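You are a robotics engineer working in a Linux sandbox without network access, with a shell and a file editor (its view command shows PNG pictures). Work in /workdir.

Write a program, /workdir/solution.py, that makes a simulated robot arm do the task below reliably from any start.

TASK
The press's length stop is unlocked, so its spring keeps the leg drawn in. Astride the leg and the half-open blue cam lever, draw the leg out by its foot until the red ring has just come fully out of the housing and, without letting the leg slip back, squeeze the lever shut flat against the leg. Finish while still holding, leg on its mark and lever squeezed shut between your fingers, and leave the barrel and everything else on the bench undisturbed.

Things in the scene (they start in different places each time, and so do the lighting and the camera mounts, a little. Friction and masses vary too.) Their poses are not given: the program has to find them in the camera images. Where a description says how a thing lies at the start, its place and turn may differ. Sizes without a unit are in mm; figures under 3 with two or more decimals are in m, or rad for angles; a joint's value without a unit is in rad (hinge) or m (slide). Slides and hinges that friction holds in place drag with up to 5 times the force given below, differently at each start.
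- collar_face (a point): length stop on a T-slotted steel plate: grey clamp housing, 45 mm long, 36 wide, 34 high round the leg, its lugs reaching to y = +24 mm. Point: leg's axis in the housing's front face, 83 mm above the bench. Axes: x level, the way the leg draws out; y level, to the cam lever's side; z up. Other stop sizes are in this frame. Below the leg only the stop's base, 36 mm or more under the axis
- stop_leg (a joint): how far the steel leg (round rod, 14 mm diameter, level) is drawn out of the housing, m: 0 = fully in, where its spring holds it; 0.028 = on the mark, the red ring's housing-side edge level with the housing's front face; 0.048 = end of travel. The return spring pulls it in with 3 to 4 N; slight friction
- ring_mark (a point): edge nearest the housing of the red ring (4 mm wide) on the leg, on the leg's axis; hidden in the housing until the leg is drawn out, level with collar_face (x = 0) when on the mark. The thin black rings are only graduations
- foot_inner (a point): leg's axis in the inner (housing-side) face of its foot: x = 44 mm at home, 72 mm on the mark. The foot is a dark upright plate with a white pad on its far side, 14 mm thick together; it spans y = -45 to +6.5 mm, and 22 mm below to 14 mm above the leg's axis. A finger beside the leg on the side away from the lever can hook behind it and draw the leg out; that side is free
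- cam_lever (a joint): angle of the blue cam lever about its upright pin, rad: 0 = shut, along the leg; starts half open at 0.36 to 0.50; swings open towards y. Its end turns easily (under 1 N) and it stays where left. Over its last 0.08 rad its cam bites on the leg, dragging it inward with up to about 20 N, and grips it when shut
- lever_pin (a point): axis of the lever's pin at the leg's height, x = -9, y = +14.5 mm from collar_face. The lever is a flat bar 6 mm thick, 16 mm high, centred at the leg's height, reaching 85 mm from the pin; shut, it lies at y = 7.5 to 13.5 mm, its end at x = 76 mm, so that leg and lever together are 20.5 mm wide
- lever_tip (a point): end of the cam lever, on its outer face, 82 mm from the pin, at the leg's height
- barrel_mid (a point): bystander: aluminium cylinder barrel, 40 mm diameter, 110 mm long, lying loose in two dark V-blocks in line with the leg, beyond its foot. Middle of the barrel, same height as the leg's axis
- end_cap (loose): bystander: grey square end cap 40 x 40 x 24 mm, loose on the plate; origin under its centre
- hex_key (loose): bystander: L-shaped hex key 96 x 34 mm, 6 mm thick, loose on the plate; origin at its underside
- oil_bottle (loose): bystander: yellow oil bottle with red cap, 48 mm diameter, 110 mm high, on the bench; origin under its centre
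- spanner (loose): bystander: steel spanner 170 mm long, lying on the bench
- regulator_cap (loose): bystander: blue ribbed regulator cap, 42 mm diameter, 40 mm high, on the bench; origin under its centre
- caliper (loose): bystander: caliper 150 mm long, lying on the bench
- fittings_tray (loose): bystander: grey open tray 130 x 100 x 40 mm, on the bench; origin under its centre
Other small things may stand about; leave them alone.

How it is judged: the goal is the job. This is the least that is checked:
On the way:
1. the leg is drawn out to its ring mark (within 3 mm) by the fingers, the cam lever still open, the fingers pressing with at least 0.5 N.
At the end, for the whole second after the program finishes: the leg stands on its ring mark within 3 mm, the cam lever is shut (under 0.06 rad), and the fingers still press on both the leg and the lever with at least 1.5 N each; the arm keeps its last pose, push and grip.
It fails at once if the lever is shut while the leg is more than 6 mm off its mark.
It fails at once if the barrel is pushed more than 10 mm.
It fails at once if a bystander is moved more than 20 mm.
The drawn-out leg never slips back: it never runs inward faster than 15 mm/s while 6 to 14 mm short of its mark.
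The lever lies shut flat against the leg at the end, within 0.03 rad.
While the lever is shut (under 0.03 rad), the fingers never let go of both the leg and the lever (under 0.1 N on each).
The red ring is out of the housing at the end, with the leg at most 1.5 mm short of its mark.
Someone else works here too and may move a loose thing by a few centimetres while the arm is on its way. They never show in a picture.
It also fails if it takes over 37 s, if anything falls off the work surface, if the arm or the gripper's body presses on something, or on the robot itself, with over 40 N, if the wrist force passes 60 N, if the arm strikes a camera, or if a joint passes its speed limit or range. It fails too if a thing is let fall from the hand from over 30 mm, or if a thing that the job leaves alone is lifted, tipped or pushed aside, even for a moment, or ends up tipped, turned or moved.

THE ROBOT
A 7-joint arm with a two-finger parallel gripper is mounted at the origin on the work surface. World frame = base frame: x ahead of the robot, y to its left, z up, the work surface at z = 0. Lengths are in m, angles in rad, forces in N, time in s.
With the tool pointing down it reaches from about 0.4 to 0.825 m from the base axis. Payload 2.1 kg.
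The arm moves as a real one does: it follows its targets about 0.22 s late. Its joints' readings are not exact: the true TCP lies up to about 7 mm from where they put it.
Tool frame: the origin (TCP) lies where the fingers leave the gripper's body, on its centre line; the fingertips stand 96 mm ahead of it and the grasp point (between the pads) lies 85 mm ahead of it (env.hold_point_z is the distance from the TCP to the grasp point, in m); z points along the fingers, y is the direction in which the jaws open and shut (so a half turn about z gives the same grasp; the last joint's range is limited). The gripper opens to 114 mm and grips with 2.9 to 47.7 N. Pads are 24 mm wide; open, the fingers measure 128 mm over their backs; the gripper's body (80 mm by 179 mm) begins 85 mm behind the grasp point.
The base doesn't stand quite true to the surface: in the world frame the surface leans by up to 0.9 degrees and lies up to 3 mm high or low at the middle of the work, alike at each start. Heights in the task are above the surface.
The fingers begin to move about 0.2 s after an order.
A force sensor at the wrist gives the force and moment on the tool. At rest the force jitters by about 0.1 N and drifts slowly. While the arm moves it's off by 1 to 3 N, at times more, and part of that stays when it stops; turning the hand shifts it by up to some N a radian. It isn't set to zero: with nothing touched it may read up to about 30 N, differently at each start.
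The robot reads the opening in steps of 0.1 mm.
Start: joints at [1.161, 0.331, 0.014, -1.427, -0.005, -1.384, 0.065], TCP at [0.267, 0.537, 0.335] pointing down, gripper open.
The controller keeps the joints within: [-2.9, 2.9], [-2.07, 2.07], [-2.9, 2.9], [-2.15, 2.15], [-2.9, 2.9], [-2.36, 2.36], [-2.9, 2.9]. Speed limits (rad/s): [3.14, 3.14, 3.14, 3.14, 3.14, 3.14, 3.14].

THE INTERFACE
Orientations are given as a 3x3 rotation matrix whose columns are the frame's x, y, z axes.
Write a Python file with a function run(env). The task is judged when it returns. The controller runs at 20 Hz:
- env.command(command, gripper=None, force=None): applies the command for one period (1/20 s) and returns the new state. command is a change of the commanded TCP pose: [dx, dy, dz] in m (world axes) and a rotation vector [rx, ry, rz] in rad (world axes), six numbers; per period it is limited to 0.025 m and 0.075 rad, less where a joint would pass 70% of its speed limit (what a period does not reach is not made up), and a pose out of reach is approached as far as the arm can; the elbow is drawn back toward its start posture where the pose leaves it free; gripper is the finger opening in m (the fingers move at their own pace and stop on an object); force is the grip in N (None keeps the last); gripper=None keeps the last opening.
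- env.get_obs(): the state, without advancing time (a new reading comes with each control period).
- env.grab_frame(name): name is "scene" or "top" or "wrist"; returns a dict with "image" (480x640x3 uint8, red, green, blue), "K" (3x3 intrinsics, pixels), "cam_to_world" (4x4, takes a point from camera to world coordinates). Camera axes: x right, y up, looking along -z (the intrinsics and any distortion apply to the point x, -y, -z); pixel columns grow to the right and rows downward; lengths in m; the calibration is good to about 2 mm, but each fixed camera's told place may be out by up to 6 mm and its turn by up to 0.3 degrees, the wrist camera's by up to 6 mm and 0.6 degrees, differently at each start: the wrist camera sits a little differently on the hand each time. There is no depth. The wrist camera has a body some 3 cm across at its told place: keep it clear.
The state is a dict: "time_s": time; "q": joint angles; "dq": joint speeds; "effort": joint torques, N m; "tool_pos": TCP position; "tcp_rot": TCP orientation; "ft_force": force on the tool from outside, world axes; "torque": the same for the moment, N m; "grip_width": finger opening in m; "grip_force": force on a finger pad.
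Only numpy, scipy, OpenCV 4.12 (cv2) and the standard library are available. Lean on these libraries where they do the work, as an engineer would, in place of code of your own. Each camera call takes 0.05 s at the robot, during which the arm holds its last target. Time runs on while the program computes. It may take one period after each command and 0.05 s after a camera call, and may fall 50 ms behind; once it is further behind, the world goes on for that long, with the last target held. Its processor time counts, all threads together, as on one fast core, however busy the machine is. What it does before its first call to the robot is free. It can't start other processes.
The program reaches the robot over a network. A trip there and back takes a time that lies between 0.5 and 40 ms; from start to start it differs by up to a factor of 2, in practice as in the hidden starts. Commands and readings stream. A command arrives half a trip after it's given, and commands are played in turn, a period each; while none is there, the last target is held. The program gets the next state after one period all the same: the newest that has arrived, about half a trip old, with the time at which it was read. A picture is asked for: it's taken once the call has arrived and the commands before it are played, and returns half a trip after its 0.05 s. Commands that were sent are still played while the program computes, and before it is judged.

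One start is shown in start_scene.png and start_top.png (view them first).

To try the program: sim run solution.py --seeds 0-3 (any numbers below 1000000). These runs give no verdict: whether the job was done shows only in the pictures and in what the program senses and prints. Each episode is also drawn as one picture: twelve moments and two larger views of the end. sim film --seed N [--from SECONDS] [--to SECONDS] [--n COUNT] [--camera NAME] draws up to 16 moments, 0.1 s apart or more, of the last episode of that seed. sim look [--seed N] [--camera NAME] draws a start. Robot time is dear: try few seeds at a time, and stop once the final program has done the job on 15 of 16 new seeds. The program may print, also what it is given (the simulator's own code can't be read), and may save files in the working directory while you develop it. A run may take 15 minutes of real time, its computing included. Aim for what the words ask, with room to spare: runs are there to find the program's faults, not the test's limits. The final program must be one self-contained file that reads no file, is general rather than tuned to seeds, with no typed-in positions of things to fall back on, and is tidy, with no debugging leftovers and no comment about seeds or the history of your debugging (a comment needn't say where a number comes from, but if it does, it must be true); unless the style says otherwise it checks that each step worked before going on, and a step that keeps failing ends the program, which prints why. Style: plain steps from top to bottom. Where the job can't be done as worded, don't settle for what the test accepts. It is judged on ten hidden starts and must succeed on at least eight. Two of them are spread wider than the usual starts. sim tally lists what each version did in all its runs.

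View /workdir/start_scene.png

View /workdir/start_top.png

```bash
cd /workdir; ls -la; sim --help; sim run --help; sim look --help; sim film --help; python3 -V; nproc
```

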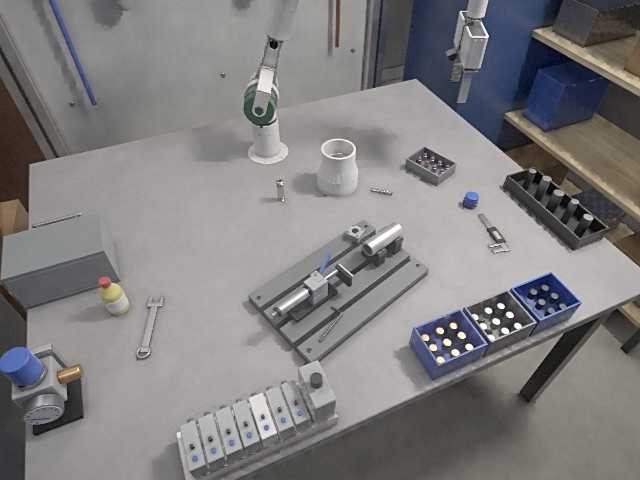

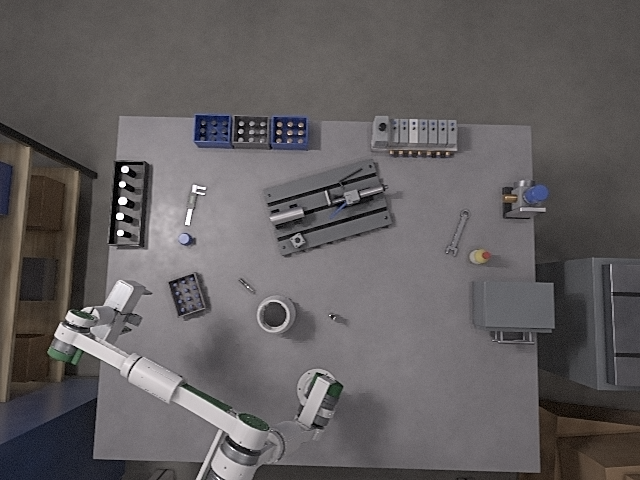

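```text
total 856
drwxr-xr-x  3 agent agent   4096 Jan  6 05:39 .
drwxr-xr-x 23 root  root    4096 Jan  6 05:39 ..
drwxr-xr-x  2 agent agent   4096 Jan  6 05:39 pics
-rw-r--r--  1 agent agent 423975 Jan  1  1970 start_scene.png
-rw-r--r--  1 agent agent 438081 Jan  1  1970 start_top.png
usage: sim [-h] {run,look,film,tally} ...

positional arguments:
  {run,look,film,tally}

options:
  -h, --help            show this help message and exit
usage: sim run [-h] [--seeds SEEDS] [--film] program

positional arguments:
  program

options:
  -h, --help     show this help message and exit
  --seeds SEEDS
  --film
usage: sim look [-h] [--seed SEED] [--camera CAMERA]

options:
  -h, --help       show this help message and exit
  --seed SEED
  --camera CAMERA
usage: sim film [-h] [--seed SEED] [--from START] [--to STOP] [--n N]
                [--camera CAMERA]

options:
  -h, --help       show this help message and exit
  --seed SEED
  --from START
  --to STOP
  --n N
  --camera CAMERA
Python 3.13.15
4
```

```bash
cd /workdir; for s in 0 1 2 3 4 5 6 7; do sim look --seed $s --camera top; done; sim look --seed 0 --camera wrist; sim look --seed 0 --camera scene; ls pics; sim tally; python3 -c "import cv2,scipy,matplotlib; print(cv2.__version__)"
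```

```text
picture: /workdir/pics/look_1.png
picture: /workdir/pics/look_2.png
picture: /workdir/pics/look_3.png
picture: /workdir/pics/look_4.png
picture: /workdir/pics/look_5.png
picture: /workdir/pics/look_6.png
picture: /workdir/pics/look_7.png
picture: /workdir/pics/look_8.png
picture: /workdir/pics/look_9.png
picture: /workdir/pics/look_10.png
look_1.png
look_10.png
look_2.png
look_3.png
look_4.png
look_5.png
look_6.png
look_7.png
look_8.png
look_9.png
no runs yet
Traceback (most recent call last):
  File "<string>", line 1, in <module>
    import cv2,scipy,matplotlib; print(cv2.__version__)
    ^^^^^^^^^^^^^^^^^^^^^^^^^^^
ModuleNotFoundError: No module named 'matplotlib'
```

```bash
cd /workdir; python3 -c "
import cv2,numpy as np
im=[cv2.imread(f'pics/look_{i}.png') for i in range(1,9)]
print(im[0].shape)
cv2.imwrite('m.png',np.vstack([np.hstack([cv2.resize(i[90:370,170:490],None,fx=1.5,fy=1.5,interpolation=cv2.INTER_CUBIC) for i in im[k*4:k*4+4]]) for k in range(2)]))"
```

View /workdir/m.png

View /workdir/pics/look_9.png

```text
(480, 640, 3)
```

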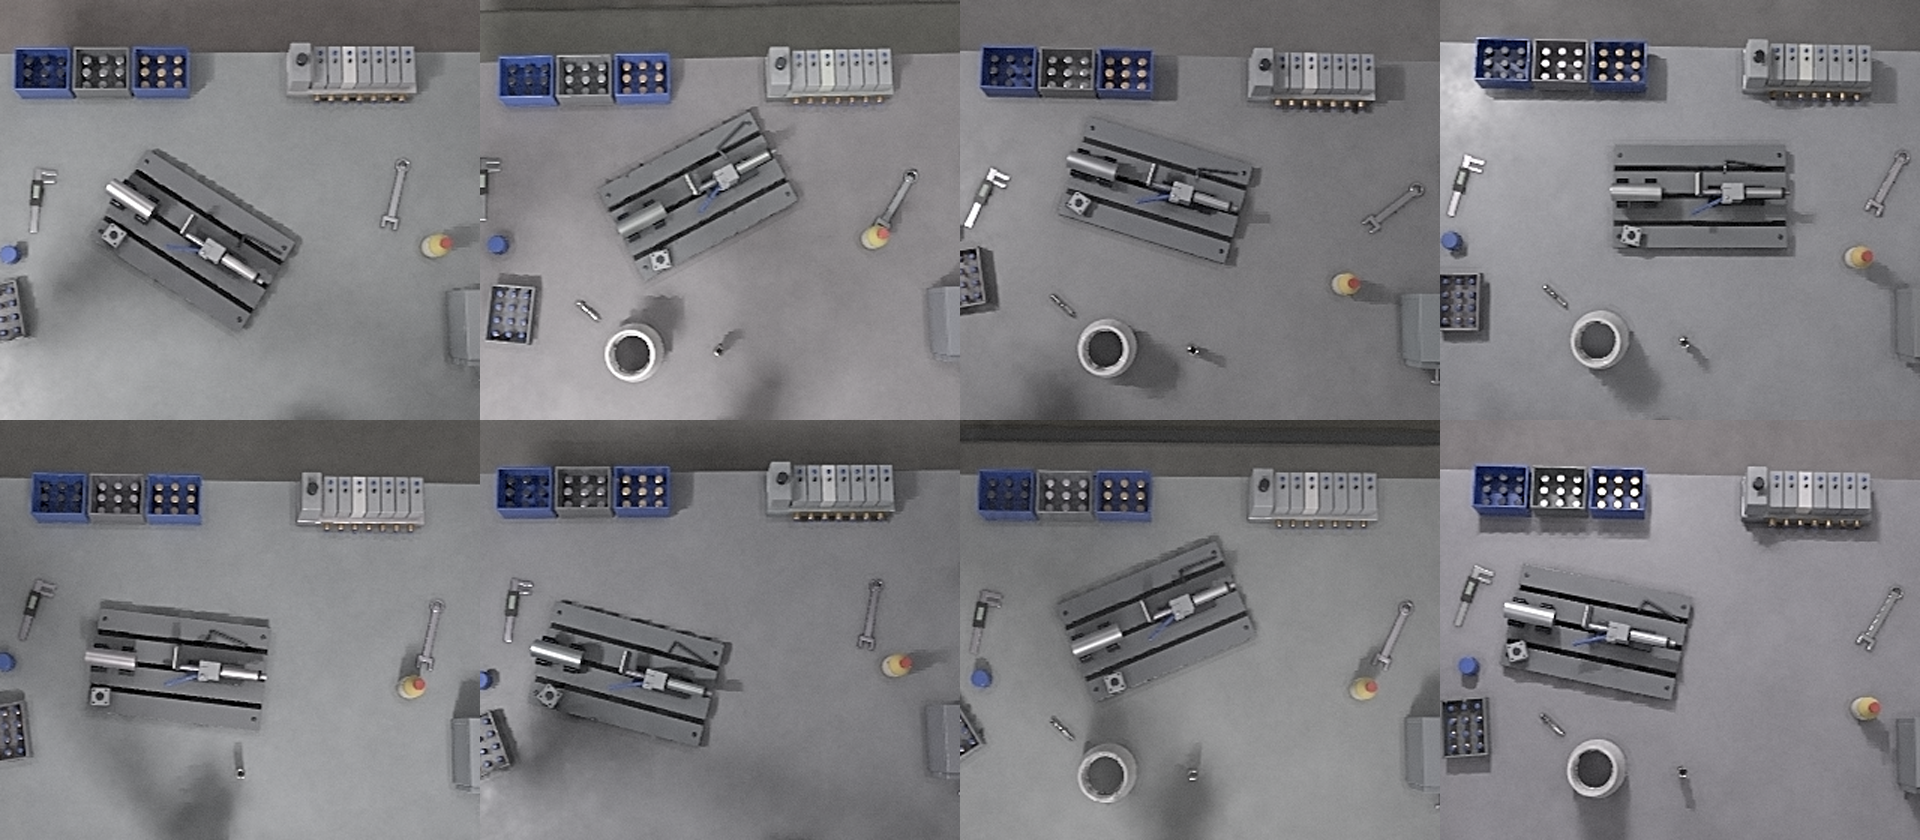

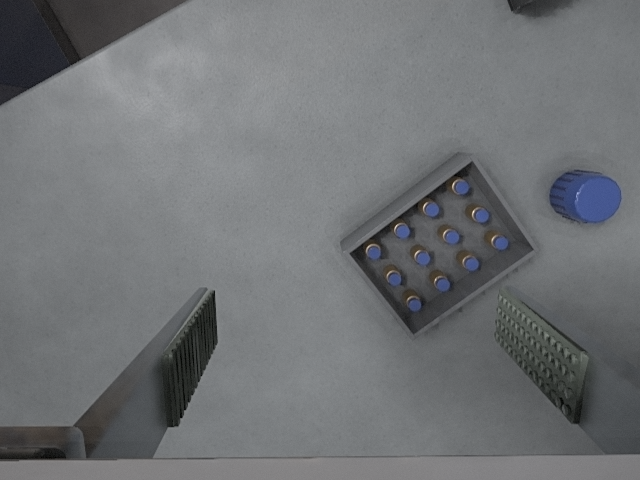

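```bash
cd /workdir; mkdir -p d; cat > e0.py <<'E'
import numpy as np, pickle
def run(env):
    np.set_printoptions(precision=4,suppress=True)
    o=env.get_obs(); print(o); print([a for a in dir(env) if a[0]!='_'], env.hold_point_z)
    F={}
    for n in ('top','scene','wrist'):
        f=env.grab_frame(n); F[n]=f
        print(n,{k:v for k,v in f.items() if k!='image'})
    T=np.eye(4);T[:3,:3]=o['tcp_rot'];T[:3,3]=o['tool_pos']
    print(np.linalg.inv(T)@F['wrist']['cam_to_world'])
    pickle.dump((o,F),open('d/e0.pkl','wb'))
E
sim run e0.py --seeds 0; ls d
```

```text
seed 0: ran (1.49 s)
  peaks (forces smoothed over 0.04 s; joint_speed as a share of its limit): {'wrist_N': 0.27, 'joint_speed': 0.0}
  printed:
    {'time_s': 0.0, 'q': array([ 1.1624,  0.3347,  0.0173, -1.4315, -0.0001, -1.3803,  0.067 ]), 'dq': array([-0.0031,  0.0043,  0.0003, -0.0051,  0.0068,  0.0029, -0.    ]), 'effort': array([ -0.0417, -19.2804,  -1.0055,  10.0468,  -0.4263,  -0.034 ,
             0.0133]), 'tool_pos': array([0.2636, 0.539 , 0.3304]), 'tcp_rot': array([[ 0.443 ,  0.8965, -0.007 ],
           [ 0.8965, -0.4431, -0.0024],
           [-0.0052, -0.0052, -1.    ]]), 'ft_force': array([  4.3646,   8.4197, -14.1049]), 'torque': array([ 0.1936, -0.2528, -0.0924]), 'grip_force': 0.0, 'grip_width': 0.113538}
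    ['PlanningError', 'command', 'get_obs', 'grab_frame', 'hold_point_z'] 0.085
    top {'K': array([[459.0151,   0.    , 314.9828],
           [  0.    , 459.0151, 237.4234],
           [  0.    ,   0.    ,   1.    ]]), 'cam_to_world': array([[-0.0073,  0.9924, -0.1226,  0.3508],
           [-0.9999, -0.0087, -0.0104, -0.0244],
           [-0.0114,  0.1225,  0.9924,  1.5795],
           [ 0.    ,  0.    ,  0.    ,  1.    ]])}
    scene {'K': array([[443.5137,   0.    , 326.2995],
           [  0.    , 443.5137, 240.4331],
           [  0.    ,   0.    ,   1.    ]]), 'cam_to_world': array([[ 0.4468, -0.6686,  0.5945,  1.213 ],
           [ 0.8945,  0.3233, -0.3087, -0.3516],
           [ 0.0142,  0.6697,  0.7425,  0.9339],
           [ 0.    ,  0.    ,  0.    ,  1.    ]])}
    wrist {'K': array([[461.0416,   0.    , 316.6174],
           [  0.    , 461.0416, 244.9172],
           [  0.    ,   0.    ,   1.    ]]), 'cam_to_world': array([[ 0.8963,  0.4306,  0.1062,  0.2805],
           [-0.4435,  0.8728,  0.2036,  0.6065],
           [-0.005 , -0.2296,  0.9733,  0.4115],
           [ 0.    ,  0.    ,  0.    ,  1.    ]])}
    [[-0.0005  0.9745  0.2245  0.0676]
     [ 1.      0.0005 -0.0002 -0.0151]
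     [-0.0003  0.2245 -0.9745 -0.0814]
     [ 0.      0.      0.      1.    ]]
1 run
e0.pkl
```

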